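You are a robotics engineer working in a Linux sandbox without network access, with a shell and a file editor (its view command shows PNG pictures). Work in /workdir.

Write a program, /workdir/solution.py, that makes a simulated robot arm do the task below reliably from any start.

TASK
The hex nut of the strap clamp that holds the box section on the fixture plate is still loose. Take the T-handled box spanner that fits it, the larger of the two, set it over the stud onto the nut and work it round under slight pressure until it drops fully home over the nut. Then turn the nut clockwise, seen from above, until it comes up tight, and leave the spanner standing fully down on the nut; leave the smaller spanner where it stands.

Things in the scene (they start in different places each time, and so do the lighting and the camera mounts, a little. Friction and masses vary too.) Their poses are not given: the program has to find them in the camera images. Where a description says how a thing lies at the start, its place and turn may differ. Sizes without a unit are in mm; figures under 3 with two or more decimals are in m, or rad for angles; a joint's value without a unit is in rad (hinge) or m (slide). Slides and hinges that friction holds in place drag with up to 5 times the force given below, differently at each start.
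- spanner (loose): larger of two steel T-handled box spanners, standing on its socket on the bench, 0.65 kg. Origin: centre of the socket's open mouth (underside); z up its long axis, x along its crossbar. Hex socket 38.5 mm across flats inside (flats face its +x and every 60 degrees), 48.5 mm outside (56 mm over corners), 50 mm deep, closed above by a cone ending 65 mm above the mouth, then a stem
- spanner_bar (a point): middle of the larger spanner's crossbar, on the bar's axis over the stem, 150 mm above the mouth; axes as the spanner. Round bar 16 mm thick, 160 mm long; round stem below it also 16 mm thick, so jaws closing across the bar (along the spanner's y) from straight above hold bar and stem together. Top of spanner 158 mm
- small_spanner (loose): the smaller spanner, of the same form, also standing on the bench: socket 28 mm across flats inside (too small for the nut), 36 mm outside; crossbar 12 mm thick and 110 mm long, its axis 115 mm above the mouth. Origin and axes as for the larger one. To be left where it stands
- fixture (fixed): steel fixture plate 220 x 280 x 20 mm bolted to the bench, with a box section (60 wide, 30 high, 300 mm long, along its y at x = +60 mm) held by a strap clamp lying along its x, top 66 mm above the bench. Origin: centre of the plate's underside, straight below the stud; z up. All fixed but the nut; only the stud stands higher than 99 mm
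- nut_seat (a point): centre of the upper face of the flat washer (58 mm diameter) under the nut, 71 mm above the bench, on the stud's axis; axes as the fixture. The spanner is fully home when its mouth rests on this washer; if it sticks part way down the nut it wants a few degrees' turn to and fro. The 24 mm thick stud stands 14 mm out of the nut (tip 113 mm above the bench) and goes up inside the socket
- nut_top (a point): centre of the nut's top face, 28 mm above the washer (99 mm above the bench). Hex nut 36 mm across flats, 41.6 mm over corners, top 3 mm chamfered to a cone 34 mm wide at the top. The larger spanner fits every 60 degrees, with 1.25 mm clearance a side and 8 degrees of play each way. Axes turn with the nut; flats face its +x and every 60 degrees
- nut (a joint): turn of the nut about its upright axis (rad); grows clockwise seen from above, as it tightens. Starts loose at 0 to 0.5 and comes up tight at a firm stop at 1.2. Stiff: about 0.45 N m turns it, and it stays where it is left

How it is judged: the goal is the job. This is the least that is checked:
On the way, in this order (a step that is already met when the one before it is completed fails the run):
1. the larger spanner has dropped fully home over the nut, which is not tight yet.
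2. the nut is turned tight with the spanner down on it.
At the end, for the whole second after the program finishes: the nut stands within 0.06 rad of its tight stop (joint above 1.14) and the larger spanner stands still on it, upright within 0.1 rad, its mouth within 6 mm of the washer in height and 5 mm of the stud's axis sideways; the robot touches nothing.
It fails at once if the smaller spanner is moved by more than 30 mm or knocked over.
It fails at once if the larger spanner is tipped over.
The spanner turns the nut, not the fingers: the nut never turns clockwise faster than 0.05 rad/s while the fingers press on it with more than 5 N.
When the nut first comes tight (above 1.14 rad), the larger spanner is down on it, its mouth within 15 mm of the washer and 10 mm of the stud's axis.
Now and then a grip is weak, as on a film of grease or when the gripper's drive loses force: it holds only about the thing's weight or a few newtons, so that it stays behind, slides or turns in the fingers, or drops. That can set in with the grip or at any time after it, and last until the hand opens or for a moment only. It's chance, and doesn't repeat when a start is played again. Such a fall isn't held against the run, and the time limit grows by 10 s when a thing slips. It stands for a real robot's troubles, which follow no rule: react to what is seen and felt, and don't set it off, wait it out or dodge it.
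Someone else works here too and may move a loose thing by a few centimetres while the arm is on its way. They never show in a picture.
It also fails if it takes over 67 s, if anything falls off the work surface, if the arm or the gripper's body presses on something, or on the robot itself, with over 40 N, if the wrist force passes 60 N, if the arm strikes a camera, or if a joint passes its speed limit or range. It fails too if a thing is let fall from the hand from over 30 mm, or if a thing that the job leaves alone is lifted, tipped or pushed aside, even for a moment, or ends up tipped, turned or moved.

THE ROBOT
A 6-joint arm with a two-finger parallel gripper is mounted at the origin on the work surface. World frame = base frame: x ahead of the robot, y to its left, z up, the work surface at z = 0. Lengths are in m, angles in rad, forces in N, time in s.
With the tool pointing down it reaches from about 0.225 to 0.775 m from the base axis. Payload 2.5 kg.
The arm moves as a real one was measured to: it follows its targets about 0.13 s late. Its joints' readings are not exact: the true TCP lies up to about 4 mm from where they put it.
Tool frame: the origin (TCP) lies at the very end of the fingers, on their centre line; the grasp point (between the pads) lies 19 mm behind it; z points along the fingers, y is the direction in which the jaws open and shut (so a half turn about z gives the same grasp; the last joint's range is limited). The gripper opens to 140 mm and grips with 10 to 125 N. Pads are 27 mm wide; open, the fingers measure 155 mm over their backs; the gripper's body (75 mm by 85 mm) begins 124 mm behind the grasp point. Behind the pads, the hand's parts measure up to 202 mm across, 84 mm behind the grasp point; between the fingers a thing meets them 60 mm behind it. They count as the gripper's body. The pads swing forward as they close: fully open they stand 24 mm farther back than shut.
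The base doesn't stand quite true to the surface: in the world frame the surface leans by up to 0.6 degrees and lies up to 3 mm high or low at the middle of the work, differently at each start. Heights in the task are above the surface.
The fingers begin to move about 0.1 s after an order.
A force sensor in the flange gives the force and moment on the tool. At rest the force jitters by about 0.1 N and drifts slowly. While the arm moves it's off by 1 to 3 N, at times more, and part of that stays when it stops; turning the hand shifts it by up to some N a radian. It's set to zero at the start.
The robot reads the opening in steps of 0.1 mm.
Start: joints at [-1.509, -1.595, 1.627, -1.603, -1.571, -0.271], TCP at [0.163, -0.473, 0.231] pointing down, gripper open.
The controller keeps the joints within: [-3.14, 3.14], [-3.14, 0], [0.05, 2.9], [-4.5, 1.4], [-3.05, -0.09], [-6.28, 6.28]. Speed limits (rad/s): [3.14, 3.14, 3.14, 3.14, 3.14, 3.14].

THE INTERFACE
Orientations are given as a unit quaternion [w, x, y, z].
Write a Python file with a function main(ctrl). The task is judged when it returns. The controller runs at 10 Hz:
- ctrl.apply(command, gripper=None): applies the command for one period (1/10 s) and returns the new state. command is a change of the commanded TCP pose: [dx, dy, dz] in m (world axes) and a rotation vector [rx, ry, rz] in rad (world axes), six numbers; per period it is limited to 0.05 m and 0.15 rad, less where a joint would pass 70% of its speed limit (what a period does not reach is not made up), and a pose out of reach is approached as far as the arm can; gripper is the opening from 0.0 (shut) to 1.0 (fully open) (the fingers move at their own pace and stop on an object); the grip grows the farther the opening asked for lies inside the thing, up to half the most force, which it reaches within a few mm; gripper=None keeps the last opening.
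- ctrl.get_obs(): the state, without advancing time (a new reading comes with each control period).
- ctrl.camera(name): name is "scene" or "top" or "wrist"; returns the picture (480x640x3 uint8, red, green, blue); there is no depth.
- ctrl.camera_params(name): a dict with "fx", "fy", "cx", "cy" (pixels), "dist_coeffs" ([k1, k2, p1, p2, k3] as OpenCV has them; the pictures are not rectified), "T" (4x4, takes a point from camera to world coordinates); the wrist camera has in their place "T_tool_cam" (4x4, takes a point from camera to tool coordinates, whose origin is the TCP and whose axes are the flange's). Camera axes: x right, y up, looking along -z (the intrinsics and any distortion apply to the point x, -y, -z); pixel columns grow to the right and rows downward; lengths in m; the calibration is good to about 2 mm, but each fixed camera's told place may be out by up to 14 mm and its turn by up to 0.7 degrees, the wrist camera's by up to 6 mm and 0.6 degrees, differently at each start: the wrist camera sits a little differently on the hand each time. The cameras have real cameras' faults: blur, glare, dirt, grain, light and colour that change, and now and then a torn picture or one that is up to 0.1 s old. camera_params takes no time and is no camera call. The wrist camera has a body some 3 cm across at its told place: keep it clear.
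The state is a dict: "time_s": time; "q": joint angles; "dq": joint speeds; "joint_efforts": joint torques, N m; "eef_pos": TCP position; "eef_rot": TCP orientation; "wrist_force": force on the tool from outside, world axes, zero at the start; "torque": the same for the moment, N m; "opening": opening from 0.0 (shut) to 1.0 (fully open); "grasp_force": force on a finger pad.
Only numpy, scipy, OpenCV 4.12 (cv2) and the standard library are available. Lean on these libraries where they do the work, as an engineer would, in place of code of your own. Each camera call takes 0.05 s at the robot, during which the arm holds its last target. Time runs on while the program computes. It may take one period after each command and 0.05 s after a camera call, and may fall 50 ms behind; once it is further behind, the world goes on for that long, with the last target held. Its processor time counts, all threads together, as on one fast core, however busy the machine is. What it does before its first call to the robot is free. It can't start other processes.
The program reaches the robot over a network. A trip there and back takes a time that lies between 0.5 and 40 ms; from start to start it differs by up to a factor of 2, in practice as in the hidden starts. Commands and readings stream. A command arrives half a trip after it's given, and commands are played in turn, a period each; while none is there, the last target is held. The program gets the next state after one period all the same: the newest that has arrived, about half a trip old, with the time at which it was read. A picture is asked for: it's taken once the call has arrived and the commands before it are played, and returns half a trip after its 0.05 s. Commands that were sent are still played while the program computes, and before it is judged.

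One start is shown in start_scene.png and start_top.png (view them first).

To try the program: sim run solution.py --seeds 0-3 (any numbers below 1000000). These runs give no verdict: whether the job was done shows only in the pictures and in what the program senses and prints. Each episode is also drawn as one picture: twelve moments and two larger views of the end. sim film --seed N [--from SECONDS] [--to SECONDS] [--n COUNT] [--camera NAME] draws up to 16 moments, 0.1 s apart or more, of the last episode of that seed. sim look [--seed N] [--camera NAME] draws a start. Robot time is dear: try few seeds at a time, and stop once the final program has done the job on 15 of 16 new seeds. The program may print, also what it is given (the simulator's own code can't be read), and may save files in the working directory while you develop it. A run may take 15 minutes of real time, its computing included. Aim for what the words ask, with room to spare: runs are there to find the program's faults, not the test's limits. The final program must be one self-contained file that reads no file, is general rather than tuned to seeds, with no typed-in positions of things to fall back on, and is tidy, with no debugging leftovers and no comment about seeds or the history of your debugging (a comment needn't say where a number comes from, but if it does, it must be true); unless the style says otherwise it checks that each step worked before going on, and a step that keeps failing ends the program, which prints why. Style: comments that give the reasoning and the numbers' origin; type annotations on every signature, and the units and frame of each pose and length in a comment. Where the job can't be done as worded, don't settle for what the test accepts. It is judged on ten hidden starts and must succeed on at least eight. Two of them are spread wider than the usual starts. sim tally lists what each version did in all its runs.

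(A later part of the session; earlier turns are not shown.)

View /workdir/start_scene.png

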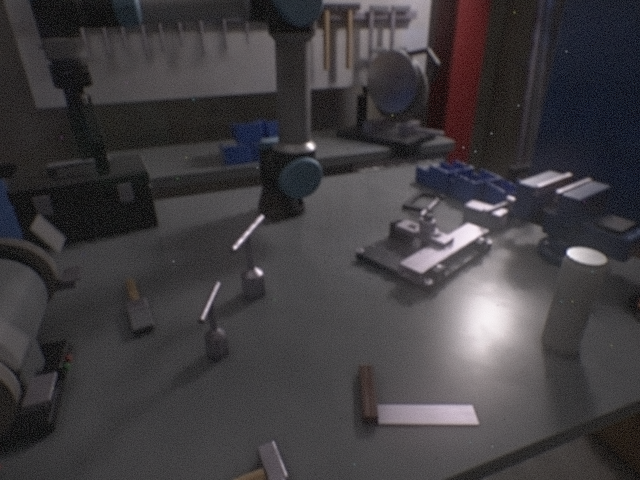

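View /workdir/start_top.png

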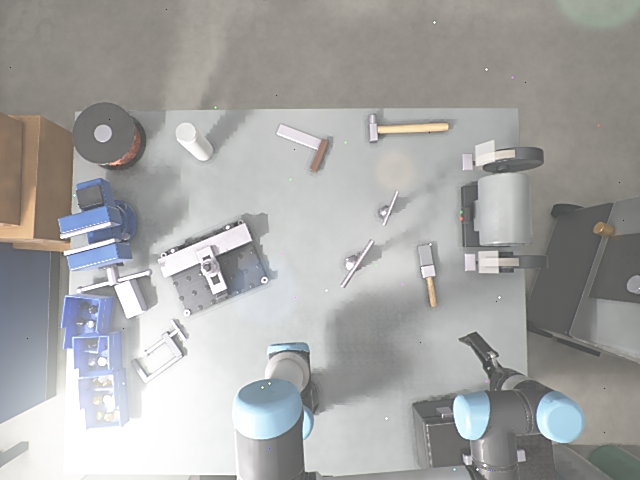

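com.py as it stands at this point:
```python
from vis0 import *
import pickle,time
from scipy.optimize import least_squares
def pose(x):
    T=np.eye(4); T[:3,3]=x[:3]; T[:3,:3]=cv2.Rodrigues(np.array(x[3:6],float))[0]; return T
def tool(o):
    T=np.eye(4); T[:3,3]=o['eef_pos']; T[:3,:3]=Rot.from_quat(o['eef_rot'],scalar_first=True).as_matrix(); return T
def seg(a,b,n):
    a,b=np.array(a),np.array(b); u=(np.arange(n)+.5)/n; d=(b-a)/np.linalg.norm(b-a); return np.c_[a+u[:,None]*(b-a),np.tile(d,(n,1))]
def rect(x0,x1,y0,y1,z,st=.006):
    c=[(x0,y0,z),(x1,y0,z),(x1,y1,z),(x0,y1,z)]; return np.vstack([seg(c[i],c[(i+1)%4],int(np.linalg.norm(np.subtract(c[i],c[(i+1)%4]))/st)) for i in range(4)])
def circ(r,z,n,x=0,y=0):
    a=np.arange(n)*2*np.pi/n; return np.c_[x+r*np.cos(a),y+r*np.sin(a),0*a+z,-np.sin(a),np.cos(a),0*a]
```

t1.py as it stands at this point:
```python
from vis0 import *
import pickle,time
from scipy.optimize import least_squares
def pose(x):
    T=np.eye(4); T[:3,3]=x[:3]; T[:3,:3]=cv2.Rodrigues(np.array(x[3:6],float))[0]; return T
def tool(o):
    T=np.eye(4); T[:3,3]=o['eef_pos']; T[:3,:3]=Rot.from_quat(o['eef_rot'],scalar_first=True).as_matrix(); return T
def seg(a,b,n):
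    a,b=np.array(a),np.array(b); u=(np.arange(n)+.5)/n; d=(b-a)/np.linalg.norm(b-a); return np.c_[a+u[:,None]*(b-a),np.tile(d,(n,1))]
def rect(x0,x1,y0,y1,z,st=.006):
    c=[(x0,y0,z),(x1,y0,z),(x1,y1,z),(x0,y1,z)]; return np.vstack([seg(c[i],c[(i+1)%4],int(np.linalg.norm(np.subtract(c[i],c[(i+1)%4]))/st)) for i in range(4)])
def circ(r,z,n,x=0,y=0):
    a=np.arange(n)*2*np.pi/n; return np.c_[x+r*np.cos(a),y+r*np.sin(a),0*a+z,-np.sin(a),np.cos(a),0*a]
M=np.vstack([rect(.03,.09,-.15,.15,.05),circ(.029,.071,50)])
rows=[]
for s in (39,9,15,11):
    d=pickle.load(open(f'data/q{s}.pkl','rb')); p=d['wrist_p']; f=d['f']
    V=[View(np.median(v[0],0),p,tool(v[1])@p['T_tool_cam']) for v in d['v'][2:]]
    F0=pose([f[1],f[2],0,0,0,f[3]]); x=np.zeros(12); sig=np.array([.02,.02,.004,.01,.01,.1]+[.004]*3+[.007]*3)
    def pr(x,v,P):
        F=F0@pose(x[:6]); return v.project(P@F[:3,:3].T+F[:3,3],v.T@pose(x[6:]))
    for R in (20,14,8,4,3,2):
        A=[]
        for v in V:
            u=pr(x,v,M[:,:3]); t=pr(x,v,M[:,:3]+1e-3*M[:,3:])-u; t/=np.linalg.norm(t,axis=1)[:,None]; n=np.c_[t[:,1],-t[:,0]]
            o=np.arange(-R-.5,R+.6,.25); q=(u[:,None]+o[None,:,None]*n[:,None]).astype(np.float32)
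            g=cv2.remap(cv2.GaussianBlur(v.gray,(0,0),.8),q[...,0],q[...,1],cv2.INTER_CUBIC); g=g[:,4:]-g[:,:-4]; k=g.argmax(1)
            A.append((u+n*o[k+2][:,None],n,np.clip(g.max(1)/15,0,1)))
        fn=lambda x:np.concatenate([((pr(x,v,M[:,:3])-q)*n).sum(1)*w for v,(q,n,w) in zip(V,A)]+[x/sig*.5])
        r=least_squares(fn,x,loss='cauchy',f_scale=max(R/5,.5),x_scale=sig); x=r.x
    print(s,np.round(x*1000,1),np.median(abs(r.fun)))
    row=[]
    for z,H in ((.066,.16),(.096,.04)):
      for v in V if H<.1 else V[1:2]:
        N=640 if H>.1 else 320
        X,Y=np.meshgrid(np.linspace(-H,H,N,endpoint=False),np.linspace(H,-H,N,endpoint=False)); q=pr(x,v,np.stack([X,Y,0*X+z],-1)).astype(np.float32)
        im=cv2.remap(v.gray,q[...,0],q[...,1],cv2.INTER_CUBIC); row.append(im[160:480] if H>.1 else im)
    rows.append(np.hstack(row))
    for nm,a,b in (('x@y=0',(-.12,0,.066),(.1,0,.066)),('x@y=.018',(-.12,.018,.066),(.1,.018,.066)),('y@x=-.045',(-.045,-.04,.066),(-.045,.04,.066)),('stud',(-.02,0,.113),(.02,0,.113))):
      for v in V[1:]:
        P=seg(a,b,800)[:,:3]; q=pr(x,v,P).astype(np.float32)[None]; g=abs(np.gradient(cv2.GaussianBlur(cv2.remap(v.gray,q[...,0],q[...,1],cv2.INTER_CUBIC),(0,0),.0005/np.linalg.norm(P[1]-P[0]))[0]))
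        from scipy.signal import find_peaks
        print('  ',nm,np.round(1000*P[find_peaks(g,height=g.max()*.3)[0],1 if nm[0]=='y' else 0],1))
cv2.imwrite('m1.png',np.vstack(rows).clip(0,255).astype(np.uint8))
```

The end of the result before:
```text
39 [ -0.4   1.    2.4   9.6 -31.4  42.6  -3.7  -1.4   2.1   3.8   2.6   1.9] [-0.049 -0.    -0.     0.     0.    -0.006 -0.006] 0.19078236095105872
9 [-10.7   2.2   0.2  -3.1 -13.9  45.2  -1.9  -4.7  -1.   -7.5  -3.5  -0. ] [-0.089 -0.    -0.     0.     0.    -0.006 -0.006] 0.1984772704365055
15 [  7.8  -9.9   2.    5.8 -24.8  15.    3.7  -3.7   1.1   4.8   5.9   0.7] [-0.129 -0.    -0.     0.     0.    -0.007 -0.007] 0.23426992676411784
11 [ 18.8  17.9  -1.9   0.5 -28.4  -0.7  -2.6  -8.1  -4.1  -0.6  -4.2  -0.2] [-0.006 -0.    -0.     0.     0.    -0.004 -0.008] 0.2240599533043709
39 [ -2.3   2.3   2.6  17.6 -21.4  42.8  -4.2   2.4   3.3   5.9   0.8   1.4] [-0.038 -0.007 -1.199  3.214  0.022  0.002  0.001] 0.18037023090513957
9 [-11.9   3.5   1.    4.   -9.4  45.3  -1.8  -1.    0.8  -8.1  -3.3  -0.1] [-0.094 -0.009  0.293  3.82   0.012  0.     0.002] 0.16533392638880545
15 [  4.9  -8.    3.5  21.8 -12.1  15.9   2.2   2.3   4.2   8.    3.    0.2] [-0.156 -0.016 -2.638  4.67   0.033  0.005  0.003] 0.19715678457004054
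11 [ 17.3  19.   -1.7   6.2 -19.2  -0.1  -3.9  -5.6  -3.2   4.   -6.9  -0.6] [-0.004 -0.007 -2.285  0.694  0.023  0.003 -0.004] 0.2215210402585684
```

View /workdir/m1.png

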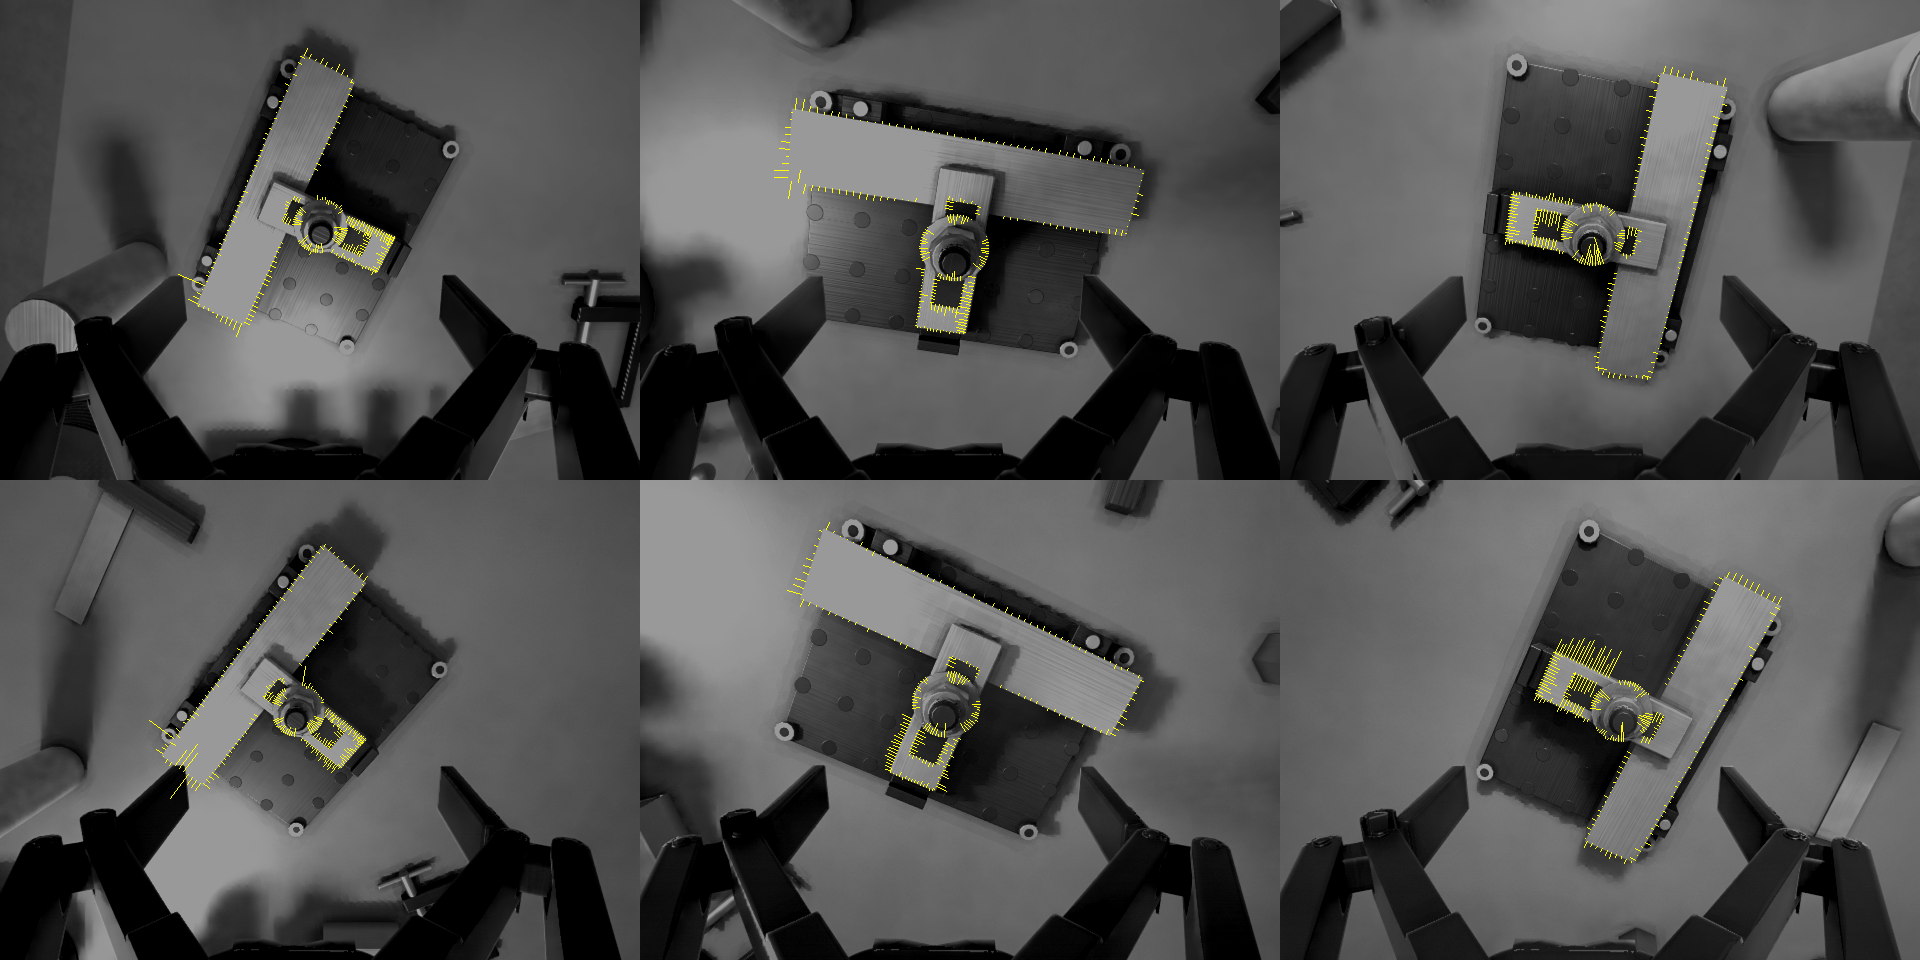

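```bash
cd /workdir; cat > t3.py <<'E'
from com import *
import sys
np.set_printoptions(suppress=True,linewidth=200)
def rev(M): M=M.copy(); M[:,3:]*=-1; return M
wa=circ(1,.071,72); km=(abs(wa[:,1])<.011/.029)|(abs(wa[:,1])>.025/.029)
def model(m):
    sx,sw,l0,l1,lw,lz,bx,by,bz,br,bi,wr,BL=m[:13]
    P=[seg((.09,-BL,.05),(.09,BL,.05),40),seg((.09,BL,.05),(.03,BL,.05),10),seg((.03,BL,.05),(.03,.035,.05),16),seg((.03,-.035,.05),(.03,-BL,.05),16),seg((.03,-BL,.05),(.09,-BL,.05),10),
     seg((-.028,sw,.066),(sx,sw,.066),10),seg((sx,sw,.066),(sx,-sw,.066),10),seg((sx,-sw,.066),(-.028,-sw,.066),10),
     seg((l0,lw,lz),(-.032,lw,lz),8),seg((l0,-lw,lz),(l0,lw,lz),8),seg((-.032,-lw,lz),(l0,-lw,lz),8),seg((l1,lw,lz),(l1,-lw,lz),8),circ(wr,.071,72)[km]]
    for a in(-1,1):
        for b in (-1,1): P+=[circ(br,bz,10,a*bx,b*by),rev(circ(bi,bz,10,a*bx,b*by))]
    return np.vstack(P)
for free in (0,1):
  m0=np.array([-.08,.022,-.0555,.039,.013,.066,.097,.127,.028,.009,.0045,.029,.15,0,0,0,0]); ms=np.array([.003]*13+([.02,5,5,.03] if free else [1e-6,1,1,1e-6]))
  sig=np.array([.02,.02,.004,.01,.01,.1]+[.004]*3+[.007]*3); D=[]
  for s in (39,9,15,11):
    d=pickle.load(open(f'data/q{s}.pkl','rb')); p=d['wrist_p']; f=d['f']
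    D.append(([View(np.median(v[0],0),p,tool(v[1])@p['T_tool_cam']) for v in d['v'][2:]],pose([f[1],f[2],0,0,0,f[3]])))
  X=np.r_[np.array([[-1.8,2,2.2,15.8,-24.9,42.6,-3.6,.4,2.4,8.9,2.2,1.7],[-11.5,3.5,-.1,3.9,-11.9,45.2,-1.9,-2.6,-.7,-1.9,-3.7,-.2],[5.8,-9,1.6,12.7,-14.8,14.8,3.6,-1.2,1.3,11.5,5.8,.5],[16.8,18.1,-1.7,5.8,-20.5,-.6,-1.9,-5.1,-3.8,6.2,-6.5,-.4]]).ravel()/1000,0*m0]; S=np.r_[np.tile(sig,4),ms]
  def pr(X,i,v,P):
    x=X[12*i:12*i+12]; m=X[-4:]; v.p=dict(p,fx=p['fx']*(1+m[0]),fy=p['fy']*(1+m[0]),cx=p['cx']+m[1],cy=p['cy']+m[2],dist_coeffs=p['dist_coeffs']+[m[3],0,0,0,0])
    F=D[i][1]@pose(x[:6]); return v.project(P@F[:3,:3].T+F[:3,3],v.T@pose(x[6:12]))
  for R in (4,4,3,2,2,2):
    A=[]; M=model(m0+X[48:])
    for i in range(4):
      for v in D[i][0]:
        u=pr(X,i,v,M[:,:3]); t=pr(X,i,v,M[:,:3]+1e-3*M[:,3:])-u; t/=np.linalg.norm(t,axis=1)[:,None]; n=np.c_[t[:,1],-t[:,0]]
        o=np.arange(-R-.5,R+.6,.125); q=(u[:,None]+o[None,:,None]*n[:,None]).astype(np.float32)
        g=cv2.remap(cv2.GaussianBlur(v.gray,(0,0),.8),q[...,0],q[...,1],cv2.INTER_CUBIC); g=g[:,8:]-g[:,:-8]; k=g.argmax(1)
        A.append((i,v,u+n*o[k+4][:,None],n,np.clip(g.max(1)/15,0,1)))
    def fn(X):
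        M=model(m0+X[48:]); return np.concatenate([((pr(X,i,v,M[:,:3])-q)*n).sum(1)*w for i,v,q,n,w in A])
    W=1/np.sqrt(1+(fn(X)/(1.5 if R>2 else .4))**2)
    r=least_squares(lambda X:np.r_[fn(X)*W,X/S*.3],X,x_scale=S); X=r.x
  print(np.round(X[:48].reshape(4,12)*1000,1)); print(np.round((m0+X[48:])*1000,2),np.median(abs(fn(X))))
E
python3 t3.py
```

```text
[[ -2.8   1.9   2.8  15.1 -10.2  43.1  -3.6   1.2   3.2   5.9   1.4   1.5]
 [-12.5   3.5   0.5   2.9   2.1  45.6  -2.9  -1.6   0.1  -4.4  -2.2   0.4]
 [  4.8  -8.8   2.5  15.3  -1.2  15.6   3.9   0.1   2.6   9.7   4.3   0.1]
 [ 16.1  18.   -1.7   5.4  -8.2   0.4  -1.7  -4.6  -2.9   3.6  -7.6  -1.4]]
[ -78.94   22.14  -54.79   38.85   12.86   66.96   96.02  122.93   26.91    7.95    3.32   28.5   149.88   -0.   -263.91 1844.25    0.  ] 0.12971029440882514
[[ -2.8   1.9   3.5  14.9 -10.7  43.1  -3.7   1.2   3.9   5.5   1.5   1.5]
 [-12.5   3.5   1.1   3.3   2.3  45.6  -3.   -1.6   0.8  -5.   -1.9   0.5]
 [  4.9  -8.8   3.1  14.8  -2.3  15.6   3.8   0.2   3.2   9.4   4.3   0.1]
 [ 16.2  18.   -1.1   5.6  -9.4   0.4  -1.8  -4.6  -2.3   3.1  -7.3  -1.3]]
[ -78.95   22.14  -54.8    38.86   12.85   66.97   96.    122.96   27.18    7.92    3.34   28.49  149.96   -3.3  -283.94 1884.39   -3.46] 0.12741024461280295
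```

```bash
cd /workdir; cat > part1.py <<'E'
"""Tighten the strap clamp's nut with the larger T-handled box spanner.

1. The top camera finds the fixture roughly.
2. Wrist pictures from three sides give the fixture's pose, the nut's turn and, in the same
   fit, the wrist camera's true seat on the hand.
3. The spanner is found in wrist pictures, gripped across its bar and measured in the hand.
4. It is lowered over the stud and worked round under slight pressure until it is home.
5. It is turned clockwise until the stop is felt, let go, and checked in a last picture.

Units are m, rad, s, N and N m; px is pixels. A pose named a_b is a 4x4 matrix that takes
points from frame b to frame a. The frames world, tool, fixture and spanner are the task's;
"cam" is OpenCV's camera frame (x right, y down, z ahead). Yaw is anticlockwise from above.
"""
from dataclasses import dataclass
from typing import Any, Callable, Optional, Sequence

import cv2
import numpy as np
from scipy.optimize import least_squares
from scipy.spatial.transform import Rotation

Array = np.ndarray

# Heights in the fixture frame (m) and the nut's figures, from the task.
SEAT_Z = 0.071
NUT_TOP_Z = 0.099
STUD_TIP_Z = 0.113
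NUT_FLATS = 0.036  # m
NUT_STOP = 1.2  # rad clockwise from the fixture's x
HEX_PITCH = np.pi / 3  # rad


@dataclass(frozen=True)
class SpannerShape:
    """Sizes in m; heights are above the mouth, in the spanner's frame."""
    bar_length: float
    bar_radius: float
    bar_z: float
    socket_flats: float
    socket_z: float


# From the task, but for the smaller socket's height, which is scaled from the larger one's.
LARGE = SpannerShape(0.160, 0.008, 0.150, 0.0485, 0.050)
SMALL = SpannerShape(0.110, 0.006, 0.115, 0.036, 0.037)


class Failure(Exception):
    """A step cannot be done; the message says why."""


# ---------------------------------------------------------------------------- geometry

def pose(x: float = 0.0, y: float = 0.0, z: float = 0.0,
         rx: float = 0.0, ry: float = 0.0, rz: float = 0.0) -> Array:
    """Pose from a shift (m) and a rotation vector (rad), both in the parent frame."""
    result = np.eye(4)
    result[:3, :3] = cv2.Rodrigues(np.array([rx, ry, rz], float))[0]
    result[:3, 3] = x, y, z
    return result


def transform(a_b: Array, points: Array) -> Array:
    """Points (..., 3; m) of frame b, in frame a."""
    return points @ a_b[:3, :3].T + a_b[:3, 3]


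def yaw_of(a_b: Array) -> float:
    """Heading (rad) of b's x axis about a's z axis."""
    return float(np.arctan2(a_b[1, 0], a_b[0, 0]))


def wrap(angle: float, period: float) -> float:
    """The angle (rad) nearest zero that equals the given one up to whole periods."""
    return (angle + period / 2) % period - period / 2


def unit(vectors: Array) -> Array:
    """The vectors along the last axis, scaled to length one."""
    return vectors / (np.linalg.norm(vectors, axis=-1, keepdims=True) + 1e-12)


inv = np.linalg.inv
# Half a turn about x: points the tool down, and takes the told camera axes to OpenCV's.
FLIP = np.diag([1.0, -1.0, -1.0, 1.0])


# ---------------------------------------------------------------------------- edge models
# An edge model has a row per sample: a point (m) and the edge's direction, in the thing's
# frame. It depends on the eye (the camera's place in that frame, m), which decides what shows.

def line(start: Sequence[float], end: Sequence[float], count: int) -> Array:
    """Samples of the straight edge between two points (m, the thing's frame)."""
    span = np.subtract(end, start)
    points = np.add(start, np.outer((np.arange(count) + 0.5) / count, span))
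    return np.c_[points, np.tile(unit(span), (count, 1))]


def circle(centre: Sequence[float], radius: float, count: int, sense: int = 1) -> Array:
    """Samples of a level circle (m, the thing's frame), anticlockwise if sense is 1."""
    angle = np.arange(count) * 2 * np.pi / count
    outward = np.c_[np.cos(angle), np.sin(angle), np.zeros(count)]
    return np.c_[np.add(centre, radius * outward), sense * np.cross([0, 0, 1], outward)]


def hex_prism(flats: float, low: float, high: float, eye: Array) -> Array:
    """Visible edges of an upright hexagonal prism with a flat facing +x (m, its own frame)."""
    angle = (np.arange(7) - 0.5) * HEX_PITCH
    corner = flats / np.sqrt(3) * np.c_[np.cos(angle), np.sin(angle)]
    faces_eye = unit(corner[:-1] + corner[1:]) @ eye[:2] > flats / 2
    parts = []
    for i in range(6):
        parts.append(line((*corner[i], high), (*corner[i + 1], high), 6))
        if faces_eye[i]:
            parts.append(line((*corner[i], low), (*corner[i + 1], low), 6))
        if faces_eye[i] != faces_eye[i - 1]:
            parts.append(line((*corner[i], low), (*corner[i], high), 3))
    return np.vstack(parts)


def not_behind_rod(edges: Array, eye: Array, start: Sequence[float], end: Sequence[float],
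                   radius: float) -> Array:
    """The samples whose lines of sight miss a rod (all in m, in the thing's frame)."""
    axis = np.linspace(start, end, 24) - eye
    along = unit(edges[:, :3] - eye) @ axis.T
    return edges[((axis ** 2).sum(1) - along ** 2).min(1) > radius ** 2]


def fixture_edges(eye: Array) -> Array:
    """The fixture's strong edges, each with its bright side on the left seen from above.

    The box section is as the task gives it. The strap, its slot, the corner bolts and the
    washer's visible radius were measured in wrist pictures, with the box section as scale.
    """
    def path(z: float, spacing: float, *corners: tuple[float, float]) -> list[Array]:
        return [line((*a, z), (*b, z), round(np.hypot(*np.subtract(a, b)) / spacing))
                for a, b in zip(corners, corners[1:])]

    parts = path(0.050, 0.007, (0.03, -0.035), (0.03, -0.15), (0.09, -0.15),
                 (0.09, 0.15), (0.03, 0.15), (0.03, 0.035))
    parts += path(0.066, 0.005, (-0.028, 0.022), (-0.079, 0.022),
                  (-0.079, -0.022), (-0.028, -0.022))
    parts += path(0.067, 0.003, (-0.032, -0.013), (-0.055, -0.013),
                  (-0.055, 0.013), (-0.032, 0.013))
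    parts += path(0.067, 0.003, (0.039, 0.013), (0.039, -0.013))
    # The washer's rim shows against the slot and the plate, not against the bright strap.
    washer = circle((0, 0, SEAT_Z), 0.0285, 72)
    parts.append(washer[(abs(washer[:, 1]) < 0.011) | (abs(washer[:, 1]) > 0.025)])
    for x in (-0.096, 0.096):
        for y in (-0.123, 0.123):
            parts += [circle((x, y, 0.027), 0.008, 10), circle((x, y, 0.027), 0.0033, 10, -1)]
    return not_behind_rod(np.vstack(parts), eye, (0, 0, 0.09), (0, 0, NUT_TOP_Z), 0.022)


def spanner_edges(shape: SpannerShape, eye: Array) -> Array:
    """Outline of a spanner's bar and stem and the visible edges of its socket."""
    half, radius, top = shape.bar_length / 2, shape.bar_radius, shape.bar_z
    ends = np.array([[-half, 0, top], [half, 0, top]])
    towards = unit(np.array([0, eye[1], eye[2] - top]))
    beside_bar = np.cross([1, 0, 0], towards)
    beside_stem = unit(np.cross([0, 0, 1], eye))
    bar, below = [], [hex_prism(shape.socket_flats, 0, shape.socket_z, eye)]
    # The cone over the socket, about 0.3 of the socket's height, hides the far edges.
    stem = np.array([[0, 0, 1.3 * shape.socket_z], [0, 0, top - radius]])
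    below[0] = not_behind_rod(below[0], eye, *stem, 1.2 * radius)
    for sign, end in zip((-1, 1), ends):
        bar.append(line(*(ends + sign * radius * beside_bar), 26))
        # An end face that is turned to the eye shows its far rim in outline, else its near one.
        rim = end + 0.9 * radius * (-towards if sign * eye[0] > half else towards)
        bar.append(line(rim - 0.6 * radius * beside_bar, rim + 0.6 * radius * beside_bar, 6))
        below.append(line(*(stem + sign * radius * beside_stem), 6))
    return np.vstack(bar + [not_behind_rod(np.vstack(below), eye, *ends, 1.3 * radius)])


# ---------------------------------------------------------------------------- pictures

class Camera:
    """A lens and its mount: cam's pose in the tool frame (wrist) or the world (fixed)."""

    def __init__(self, params: dict[str, Any]) -> None:
        self.focal = np.array([params["fx"], params["fy"]])  # px
        self.centre = np.array([params["cx"], params["cy"]])  # px
        self.distortion = params["dist_coeffs"]
        self.mount = np.asarray(params.get("T_tool_cam", params.get("T"))) @ FLIP

    def project(self, points: Array) -> Array:
        """Pixels of points (..., 3; m, cam frame), by OpenCV's lens model.

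        cv2.projectPoints also works out Jacobians, which is too slow for whole maps.
        """
        depth = np.maximum(points[..., 2], 1e-3)
        x, y = points[..., 0] / depth, points[..., 1] / depth
        k1, k2, p1, p2, k3 = self.distortion
        r2 = np.minimum(x * x + y * y, 1.5)  # the polynomial folds back outside the picture
        radial = 1 + r2 * (k1 + r2 * (k2 + r2 * k3))
        bent = np.stack([x * radial + 2 * p1 * x * y + p2 * (r2 + 2 * x * x),
                         y * radial + 2 * p2 * x * y + p1 * (r2 + 2 * y * y)], -1)
        return bent * self.focal + self.centre


def sample(image: Array, pixels: Array, border: int = cv2.BORDER_CONSTANT) -> Array:
    """The image's values at pixels (rows, columns, 2); by default zero outside it."""
    return cv2.remap(image, pixels.astype(np.float32), None, cv2.INTER_LINEAR, borderMode=border)


class View:
    """A grey picture, its gradients and where it was taken from."""

    def __init__(self, frames: Sequence[Array], camera: Camera, world_carrier: Array,
                 gap: Optional[float] = None) -> None:
        """world_carrier: pose of what the camera is mounted on. gap: between the pads (m)."""
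        a, b, c = (cv2.cvtColor(f, cv2.COLOR_RGB2GRAY).astype(np.float32) for f in frames)
        # The median of three frames drops a torn or stale one and thins the grain.
        median = np.maximum(np.minimum(a, b), np.minimum(np.maximum(a, b), c))
        self.grey = cv2.GaussianBlur(median, (0, 0), 0.8)
        self.camera, self.world_carrier = camera, world_carrier
        self.clear = np.zeros_like(self.grey)  # 1 where the scene shows
        self.clear[3:-3, 3:-3] = 1
        if gap is not None:
            self._mask_hand(gap)
        self.gradient = np.dstack([cv2.Sobel(self.grey, -1, 1, 0, scale=1 / 8) * self.clear,
                                   cv2.Sobel(self.grey, -1, 0, 1, scale=1 / 8) * self.clear])

    def _mask_hand(self, gap: float) -> None:
        """Blank the fingers. Each section is (half x, inner y, outer y, z) in m, tool frame."""
        inner, tip = gap / 2 - 0.002, -0.024 * (gap / 0.14) ** 2
        sections = [(0.016, inner, inner + 0.014, tip + 0.002),
                    (0.016, inner, inner + 0.024, tip - 0.065),
                    (0.022, inner, inner + 0.055, tip - 0.075),
                    (0.022, 0.0, 0.075, -0.150)]
        for side in (-1, 1):
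            for pair in zip(sections, sections[1:]):
                corners = np.array([(sign * x, side * y, z) for x, y0, y1, z in pair
                                    for y in (y0, y1) for sign in (-1, 1)])
                pixels = self.camera.project(transform(inv(self.camera.mount), corners))
                cv2.fillConvexPoly(self.clear, cv2.convexHull(pixels.astype(np.int32)), 0)

    def cam_from(self, world_thing: Array) -> Array:
        """The thing's pose in the cam frame, by the mount as it is now known."""
        return inv(self.world_carrier @ self.camera.mount) @ world_thing

    def plan_pixels(self, xs: Array, ys: Array, z: float) -> Array:
        """Pixels of a level grid (m, world frame): a row per y and a column per x."""
        grid = np.stack(np.broadcast_arrays(xs[None, :], ys[:, None], z), -1)
        return self.camera.project(transform(self.cam_from(np.eye(4)), grid))

    def draw(self, cam_thing: Array, edges: Array) -> tuple[Array, Array]:
        """Pixels of edge samples, and their unit normals towards the edge's left."""
        pixels = self.camera.project(transform(cam_thing, edges[:, :3]))
        ahead = self.camera.project(transform(cam_thing, edges[:, :3] + 1e-3 * edges[:, 3:]))
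        return pixels, unit(ahead - pixels)[:, ::-1] * [1, -1]

    def edge_strength(self, pixels: Array, normals: Array, signed: bool) -> Array:
        """Gradient (grey levels/px) across each edge less that along it; a row per sample."""
        gradient = sample(self.gradient, pixels)
        nx, ny = normals[:, :1], normals[:, 1:]
        across = gradient[..., 0] * nx + gradient[..., 1] * ny
        along = gradient[..., 0] * ny - gradient[..., 1] * nx
        return np.maximum((across if signed else abs(across)) - abs(along), 0)


# ---------------------------------------------------------------------------- fitting

FAINT_EDGE = 2.0  # grey levels/px: an edge this weak counts half, a strong one counts one


def credit(strength: Array) -> Array:
    """Edge strength squashed into 0..1, so that glare does not outvote the other edges."""
    return strength ** 2 / (strength ** 2 + FAINT_EDGE ** 2)


@dataclass(frozen=True)
class Model:
    """A thing's edges for a given eye; signed if their bright side is known."""
    edges: Callable[[Array], Array]
    signed: bool


FIXTURE = Model(fixture_edges, True)
SPANNERS = {LARGE: Model(lambda eye: spanner_edges(LARGE, eye), False),
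            SMALL: Model(lambda eye: spanner_edges(SMALL, eye), False)}


def match_edges(view: View, model: Model, cam_thing: Array,
                reach: float) -> tuple[Array, Array, Array, Array]:
    """Look up to reach (px) across each visible model edge for the picture's edge.

    Returns model points (m, the thing's frame), pixels found, normals and weights in 0..1.
    """
    edges = model.edges(inv(cam_thing)[:3, 3])
    pixels, normals = view.draw(cam_thing, edges)
    shown = sample(view.clear, pixels[None])[0] > 0.99
    offsets = np.linspace(-reach, reach, 33)
    tried = pixels[:, None] + offsets[:, None] * normals[:, None]
    strength = view.edge_strength(tried, normals, model.signed)
    # Near edges are preferred to stronger far ones, such as the highlight along a bar.
    peak = np.zeros(strength.shape, bool)
    peak[:, 1:-1] = (strength[:, 1:-1] >= strength[:, :-2]) & (strength[:, 1:-1] > strength[:, 2:])
    best = (np.sqrt(strength) * peak * np.exp(-(offsets / reach) ** 2)).argmax(1)
    rows = np.arange(len(edges))
    # The centroid of the peak's cap places the edge to a fraction of a pixel.
    cap = np.maximum(strength - 0.7 * strength[rows, best, None], 0) + 1e-9
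    cap *= abs(offsets - offsets[best, None]) <= 1.0
    found = pixels + normals * ((cap @ offsets) / cap.sum(1))[:, None]
    weight = credit(strength[rows, best]) * peak[rows, best]
    return edges[shown, :3], found[shown], normals[shown], weight[shown]


def support(views: Sequence[View], model: Model, world_thing: Array) -> float:
    """Share (0..1) of the model's visible edges that the pictures show within 1.5 px."""
    weights = np.concatenate([match_edges(v, model, v.cam_from(world_thing), 1.5)[3]
                              for v in views])
    return float(weights.sum() / max(len(weights), 60))  # a few samples prove nothing


def slide(views: Sequence[View], model: Model, world_thing: Array, span: float,
          turns: Sequence[float]) -> Array:
    """The best of the poses within span (m) in the thing's x and y, at the given yaws (rad)."""
    steps = np.arange(-span, span + 1e-6, 0.002)  # an edge is some 2 mm wide in the pictures
    shifts = np.stack(np.meshgrid(steps, steps, [0.0]), -1).reshape(-1, 3)
    trials = []
    for turn in turns:
        turned, score = world_thing @ pose(rz=turn), np.zeros(len(shifts))
        for view in views:
            cam_thing = view.cam_from(turned)
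            edges = model.edges(inv(cam_thing)[:3, 3])
            edges = edges[::max(1, len(edges) // 70)]
            pixels = view.camera.project(transform(cam_thing, edges[:, None, :3] + shifts))
            normals = view.draw(cam_thing, edges)[1]
            score += credit(view.edge_strength(pixels, normals, model.signed) / 3).sum(0)
        trials.append((score.max(), turned @ pose(*shifts[score.argmax()])))
    return max(trials, key=lambda trial: trial[0])[1]


def fit(views: Sequence[View], model: Model, world_thing: Array, spread: Sequence[float],
        reaches: Sequence[float], starts: Optional[Sequence[Array]] = None) -> tuple[Array, Array]:
    """Fit a pose to the pictures' edges, in a round per search reach (px).

    spread: the expected error of the pose, as the arguments of pose() in the thing's frame;
    six more numbers free the camera's mount too (cam frame). starts: a world pose per view
    at which to look for the first matches. Returns the pose and the mount's correction.
    """
    def unpack(x: Array) -> tuple[Array, Array]:
        change = x * spread
        return world_thing @ pose(*change[:6]), pose(*change[6:])

    def in_cameras(x: Array) -> list[Array]:
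        thing, correction = unpack(x)
        return [inv(correction) @ view.cam_from(thing) for view in views]

    def misses(x: Array) -> Array:
        return np.concatenate([
            ((view.camera.project(transform(cam_thing, points)) - found) * normals).sum(1) * weight
            for view, cam_thing, (points, found, normals, weight)
            in zip(views, in_cameras(x), matches)])

    def residuals(x: Array, scale: float) -> Array:
        # Cauchy loss on the edges alone; against the prior an edge is good to about 0.7 px.
        miss = misses(x) / scale
        return np.r_[scale * np.sign(miss) * np.sqrt(np.log1p(miss ** 2)), 0.7 * x]

    x = np.zeros(len(spread))
    seen = [v.cam_from(start) for v, start in zip(views, starts)] if starts else in_cameras(x)
    for i, reach in enumerate(reaches):
        matches = [match_edges(v, model, cam_thing, reach) for v, cam_thing in zip(views, seen)]
        # Matches made at separate starts lie far from the common pose without being wrong.
        scale = 20.0 if starts and i == 0 else reach / 4
        x = least_squares(residuals, x, args=(scale,), ftol=1e-3, max_nfev=8).x
        seen = in_cameras(x)
    return unpack(x)


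# ---------------------------------------------------------------------------- finding things

def spot_fixture(top: View) -> tuple[Array, float]:
    """Rough world_fixture from the top camera, and its correlation (-1..1) with a sketch."""
    cell, half = 0.006, 32  # m, about two pixels; the sketch's half width in cells
    xs, ys = np.arange(0.0, 1.0, cell), np.arange(-0.8, 0.8, cell)  # m, world: all within reach

    def band_pass(image: Array) -> Array:
        return cv2.GaussianBlur(image, (0, 0), 0.8) - cv2.GaussianBlur(image, (0, 0), 6)

    # 40 mm lies between the tops of plate and box section. Evening the contrast tames glare.
    plan = band_pass(sample(top.grey, top.plan_pixels(xs, ys, 0.04), cv2.BORDER_REPLICATE))
    plan /= np.sqrt(cv2.GaussianBlur(plan * plan, (0, 0), 10) + 25)
    gx, gy = np.meshgrid(*[np.arange(-half, half + 1) * cell] * 2)
    trials = []
    for yaw in np.radians(np.arange(-180, 180, 4)):
        x, y = gx * np.cos(yaw) + gy * np.sin(yaw), gy * np.cos(yaw) - gx * np.sin(yaw)
        sketch = np.zeros(x.shape, np.float32)
        sketch[(abs(x) < 0.11) & (abs(y) < 0.14)] = -1.0  # dark plate
        sketch[(abs(x - 0.06) < 0.03) & (abs(y) < 0.15)] = 0.3  # bright box section
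        sketch[(abs(x) < 0.075) & (abs(y) < 0.022)] = 0.0  # strap
        scores = cv2.matchTemplate(plan, band_pass(sketch), cv2.TM_CCOEFF_NORMED)
        _, score, _, (column, row) = cv2.minMaxLoc(scores)
        trials.append((pose(xs[column + half], ys[row + half], rz=yaw), score))
    return max(trials, key=lambda trial: trial[1])


def fixture_in_view(view: View, world_fixture: Array) -> Array:
    """world_fixture by one wrist picture, from a guess that may be 40 mm and 5 degrees out."""
    rough = slide([view], FIXTURE, world_fixture, 0.04, (-0.06, -0.03, 0.0, 0.03, 0.06))
    return fit([view], FIXTURE, rough, (0.005, 0.005, 0.006, 0.01, 0.01, 0.03), (8, 4, 2))[0]


def nut_turn(views: Sequence[View], world_fixture: Array) -> float:
    """The nut's joint value (rad, clockwise), as the turn at which its hexagon shows best."""
    # One sixth of a turn, centred on the 0 to 0.5 rad in which the nut starts.
    turns = 0.25 + np.linspace(-HEX_PITCH / 2, HEX_PITCH / 2, 60, endpoint=False)
    scores = np.zeros(len(turns))
    for i, turn in enumerate(turns):
        for view in views:
            cam_nut = view.cam_from(world_fixture @ pose(rz=-turn))
            edges = hex_prism(NUT_FLATS, SEAT_Z, NUT_TOP_Z - 0.003, inv(cam_nut)[:3, 3])
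            pixels, normals = view.draw(cam_nut, edges)
            scores[i] += credit(view.edge_strength(pixels[:, None], normals, False) / 3).mean()
    return float(turns[gaussian_filter1d(scores, 2, mode="wrap").argmax()])


def bar_candidates(views: Sequence[View], shape: SpannerShape, centre: Array, span: float,
                   count: int) -> list[Array]:
    """World poses of upright spanners, within span of centre (m, world), with a bar-like top."""
    cell = 0.003  # m; edges are taken at twice this resolution
    fine = np.arange(2 * round(2 * span / cell)) * cell / 2 - span
    # Edge directions at the bar's height, as doubled angles so that polarity does not matter.
    # Only what really is at that height adds up from one view to the next.
    field = np.zeros((len(fine) // 2, len(fine) // 2, 2), np.float32)
    for view in views:
        pixels = view.plan_pixels(centre[0] + fine, centre[1] + fine, centre[2] + shape.bar_z)
        plan = sample(view.grey, pixels, cv2.BORDER_REPLICATE)
        dx, dy = cv2.Sobel(plan, -1, 1, 0, scale=1 / 8), cv2.Sobel(plan, -1, 0, 1, scale=1 / 8)
        weight = sample(view.clear, pixels) / (dx * dx + dy * dy + (2 * FAINT_EDGE) ** 2)
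        doubled = np.dstack([(dx * dx - dy * dy) * weight, 2 * dx * dy * weight])
        field += cv2.resize(doubled, field.shape[:2], interpolation=cv2.INTER_AREA)
    half = int(shape.bar_length / 2 / cell) + 6
    gx, gy = np.meshgrid(*[np.arange(-half, half + 1) * cell] * 2)
    yaws, maps = np.radians(np.arange(0, 180, 4)), []
    for yaw in yaws:
        x, y = gx * np.cos(yaw) + gy * np.sin(yaw), gy * np.cos(yaw) - gx * np.sin(yaw)
        # Two parallel edges count for a bar, and against it where they run on past its ends.
        past = abs(x) - shape.bar_length / 2
        kernel = np.exp(-((abs(y) - shape.bar_radius) / cell) ** 2)
        kernel *= np.select([past < 0, past < 5 * cell], [1.0, -1.0])
        aligned = np.maximum(field @ np.float32([-np.cos(2 * yaw), -np.sin(2 * yaw)]), 0)
        maps.append(cv2.filter2D(aligned, -1, kernel.astype(np.float32),
                                 borderType=cv2.BORDER_CONSTANT))
    best, candidates = np.max(maps, 0), []
    for _ in range(count):
        column, row = cv2.minMaxLoc(best)[3]
        yaw = yaws[np.argmax([scores[row, column] for scores in maps])]
        candidates.append(pose(*(centre + (fine[2 * column], fine[2 * row], 0)), rz=yaw))
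        cv2.circle(best, (column, row), 10, -np.inf, -1)
    return candidates


def find_spanner(views: Sequence[View], shape: SpannerShape, centre: Array, span: float,
                 count: int) -> tuple[Array, float]:
    """world_spanner and its support: the candidate that the whole outline fits best.

    centre (m, world) is the middle of the search, at the height expected of the mouth.
    """
    model, trials = SPANNERS[shape], []
    for candidate in bar_candidates(views, shape, centre, span, count):
        rough = slide(views, model, candidate, 0.008, (-0.025, 0.0, 0.025))
        found = fit(views, model, rough, (0.005, 0.005, 0.005, 0.006, 0.006, 0.05), (5, 3, 2))[0]
        trials.append((found, support(views, model, found)))
    return max(trials, key=lambda trial: trial[1])
E
sed -i 's/^from scipy.optimize/from scipy.ndimage import gaussian_filter1d\nfrom scipy.optimize/' part1.py
cat > t4.py <<'E'
from part1 import *
import pickle,time
from com import tool
cv2.setNumThreads(1); np.set_printoptions(suppress=True,linewidth=200,precision=3)
def six(T): return np.round(1000*np.r_[T[:3,3],Rotation.from_matrix(T[:3,:3]).as_euler('XYZ')],1)
def over(v,items):
    im=cv2.cvtColor((v.grey*(.5+.5*v.clear)+40*(1-v.clear)).astype(np.uint8),cv2.COLOR_GRAY2BGR)
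    for m,T in items:
        P,f,n,w=match_edges(v,m,v.cam_from(T),1.5)
        for u,ww in zip(v.camera.project(transform(v.cam_from(T),P)),w): cv2.circle(im,tuple(np.int32(u+.5).tolist()),1,(0,255,0) if ww>.5 else (0,0,255),-1)
    return im
if __name__=='__main__':
  rows=[]
  for s in (39,9,15,11):
    d=pickle.load(open(f'data/q{s}.pkl','rb')); t=time.process_time()
    F,sc=spot_fixture(View(d['top'],Camera(d['top_p']),np.eye(4))); cam=Camera(d['wrist_p'])
    V=[View(v[0],cam,tool(v[1]),.14) for v in d['v']]; print(s,sc,time.process_time()-t)
    st=[fixture_in_view(v,F) for v in V[2:]]; print([support([v],FIXTURE,T) for v,T in zip(V[2:],st)],time.process_time()-t)
    F,C=fit(V[2:],FIXTURE,pose(*st[1][:2,3],rz=yaw_of(st[1])),[.02,.02,.004,.008,.008,.1]+[.004]*3+[.007]*3,(2,3,2),st); cam.mount=cam.mount@C
    print(six(F),six(C),support(V[2:],FIXTURE,F),time.process_time()-t)
    print('nut',nut_turn(V[2:],F),time.process_time()-t,[nut_turn([v],F) for v in V[2:]]); it=[(FIXTURE,F)]
    for sh in (LARGE,SMALL):
        t=time.process_time(); S,sc=find_spanner(V[:2],sh,np.array([.5,-.25,0]),.36,6); print(six(S),sc,time.process_time()-t); it.append((SPANNERS[sh],S))
        m=SPANNERS[sh]; print('   ',[round(support(V[:2],m,fit(V[:2],m,slide(V[:2],m,c,.008,(-.025,0,.025)),(0.005, 0.005, 0.005, 0.006, 0.006, 0.05),(5,3,2))[0]),2) for c in bar_candidates(V[:2],sh,np.array([.5,-.25,0]),.36,8)])
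    rows.append(np.hstack([over(v,it) for v in (V[0],V[1],V[3])]))
  cv2.imwrite('m1.png',np.vstack(rows[1:3]))
E
OMP_NUM_THREADS=1 python3 t4.py
```

View /workdir/m1.png

```text
39 0.7177006006240845 0.096825414
[0.798484226420976, 0.786291210107277, 0.7483322358184964] 0.34031225099999995
[ 625.1  203.9    2.9   13.1  -12.5 -166.2] [-3.6  0.4  3.1  8.4  1.9  1.4] 0.7784642871902462 0.393737342
nut 0.11037365984045366 0.461926105 [0.11037365984045366, 0.12782695236039698, 0.07546707480056708]
[ 392.6 -196.1   -3.8    5.7   -8.2 1575.2] 0.7433963293026572 0.3565824540000001
    [0.74, 0.45, 0.42, 0.35, 0.28, 0.36, 0.38, 0.22]
[ 631.  -215.5    0.3    7.9   -4.1 3099.8] 0.7485107332829367 0.4366453859999999
    [0.75, 0.52, 0.5, 0.55, 0.39, 0.34, 0.41, 0.3]
9 0.5088050961494446 0.09687224500000013
[0.7415528678421325, 0.8155523078637809, 0.7826547177757956] 0.294157056
[680.6 202.3   0.4   2.2   1.1 255.1] [-3.  -2.  -0.1 -1.  -1.3  0.5] 0.7733867571301675 0.3448434250000001
nut 0.4419862177193763 0.41253779700000015 [0.4594395102393196, 0.40707963267948966, 0.0929203673205104]
[ 526.7  -46.2   -2.9    2.7   -4.1 1058.8] 0.7424590280172387 0.30552754500000034
    [0.42, 0.74, 0.34, 0.38, 0.29, 0.45, 0.37, 0.22]
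[ 585.5 -264.4    1.7    2.9    0.2 2235.8] 0.7263643208534089 0.4345450350000002
    [0.73, 0.51, 0.34, 0.38, 0.5, 0.29, 0.33, 0.37]
15 0.5274496674537659 0.09460182300000053
[0.7501137850206753, 0.7984002004280788, 0.751051711874759] 0.3030067230000002
[ 634.4  245.5    2.4   12.4   -8.2 -403.7] [ 3.5 -0.6  2.4 12.5  6.   0.6] 0.7641800428504818 0.3576901750000001
nut 0.4594395102393196 0.4211467840000003 [0.4594395102393196, 0.4594395102393196, 0.4594395102393196]
[ 550.4 -234.    -0.7   18.3  -11.5 3065. ] 0.6788476447549838 0.3231208590000003
    [0.68, 0.3, 0.4, 0.34, 0.42, 0.32, 0.38, 0.37]
[ 659.  -239.6    0.1    0.8   -5.3  328.5] 0.5961681083140598 0.41795416099999994
    [0.6, 0.39, 0.44, 0.4, 0.46, 0.36, 0.37, 0.41]
11 0.7325400710105896 0.08314926399999933
[0.7845164516750799, 0.7501490242835537, 0.7012712574880352] 0.27377283999999946
[ 511.5   97.4   -1.6    2.1   -9.  -418.4] [-1.3 -5.1 -3.   6.8 -7.9 -1.5] 0.7495289195006307 0.32095885599999985
nut 0.1452802448803403 0.37790385000000004 [0.1452802448803403, 0.1452802448803403, 0.12782695236039698]
[ 546.9 -234.8    2.7    7.    -8.8   82.4] 0.7130521766715882 0.3384587410000002
    [0.71, 0.37, 0.43, 0.42, 0.32, 0.28, 0.3, 0.26]
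[ 615.7 -296.3   -0.3    1.7   -3.7 2997.9] 0.7867271469775189 0.42825272899999955
    [0.79, 0.37, 0.34, 0.45, 0.33, 0.35, 0.47, 0.25]
```

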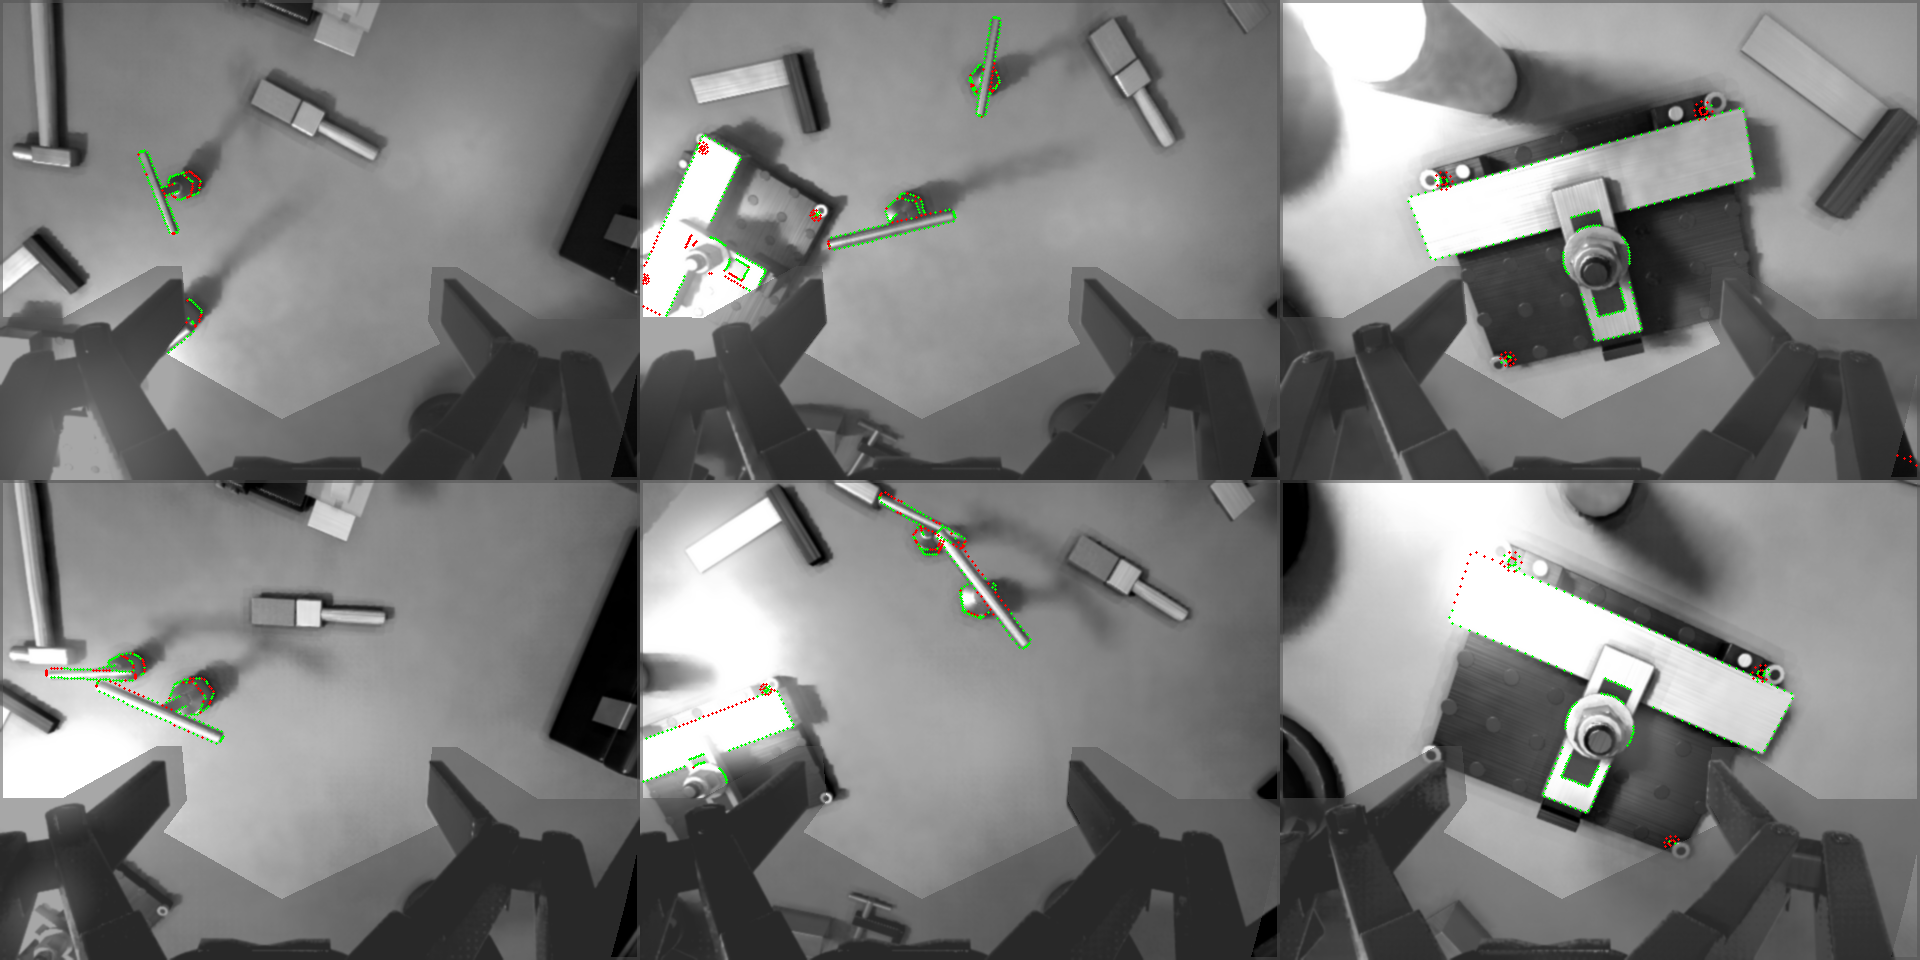

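```bash
cd /workdir; sed -i 's/.097,.127,.028/.100,.130,.028/' t3.py; python3 t3.py
```

```text
[[ -2.9   1.8   2.9  14.3  -9.   43.   -3.6   1.1   3.3   6.1   1.3   1.4]
 [-12.5   3.4   0.5   2.    2.9  45.8  -2.9  -1.7   0.2  -4.4  -2.2   0.5]
 [  4.8  -8.9   2.5  13.    0.   15.5   3.9   0.1   2.5  10.    4.1   0. ]
 [ 16.   17.9  -1.6   4.1  -7.3   0.3  -1.6  -4.8  -2.9   3.2  -7.9  -1.5]]
[ -78.88   22.14  -54.78   38.84   12.85   66.95   99.98  134.89   26.95    9.43    4.73   28.49  149.81   -0.   -292.68 1706.18   -0.  ] 0.13109250039276288
[[ -2.9   1.8   3.5  13.8  -9.3  43.   -3.7   1.2   3.9   5.8   1.6   1.5]
 [-12.6   3.4   1.1   1.8   3.3  45.8  -3.   -1.6   0.8  -4.5  -1.8   0.6]
 [  4.8  -8.9   3.1  12.7  -0.1  15.5   3.9   0.1   3.2   9.7   4.4   0.1]
 [ 16.1  17.9  -1.    4.3  -7.7   0.3  -1.6  -4.7  -2.3   3.1  -7.7  -1.4]]
[ -78.86   22.12  -54.77   38.83   12.84   66.92  100.03  134.97   26.92    9.44    4.73   28.48  149.86   -2.99 -231.1  1736.46   -2.86] 0.13163304710205487
```

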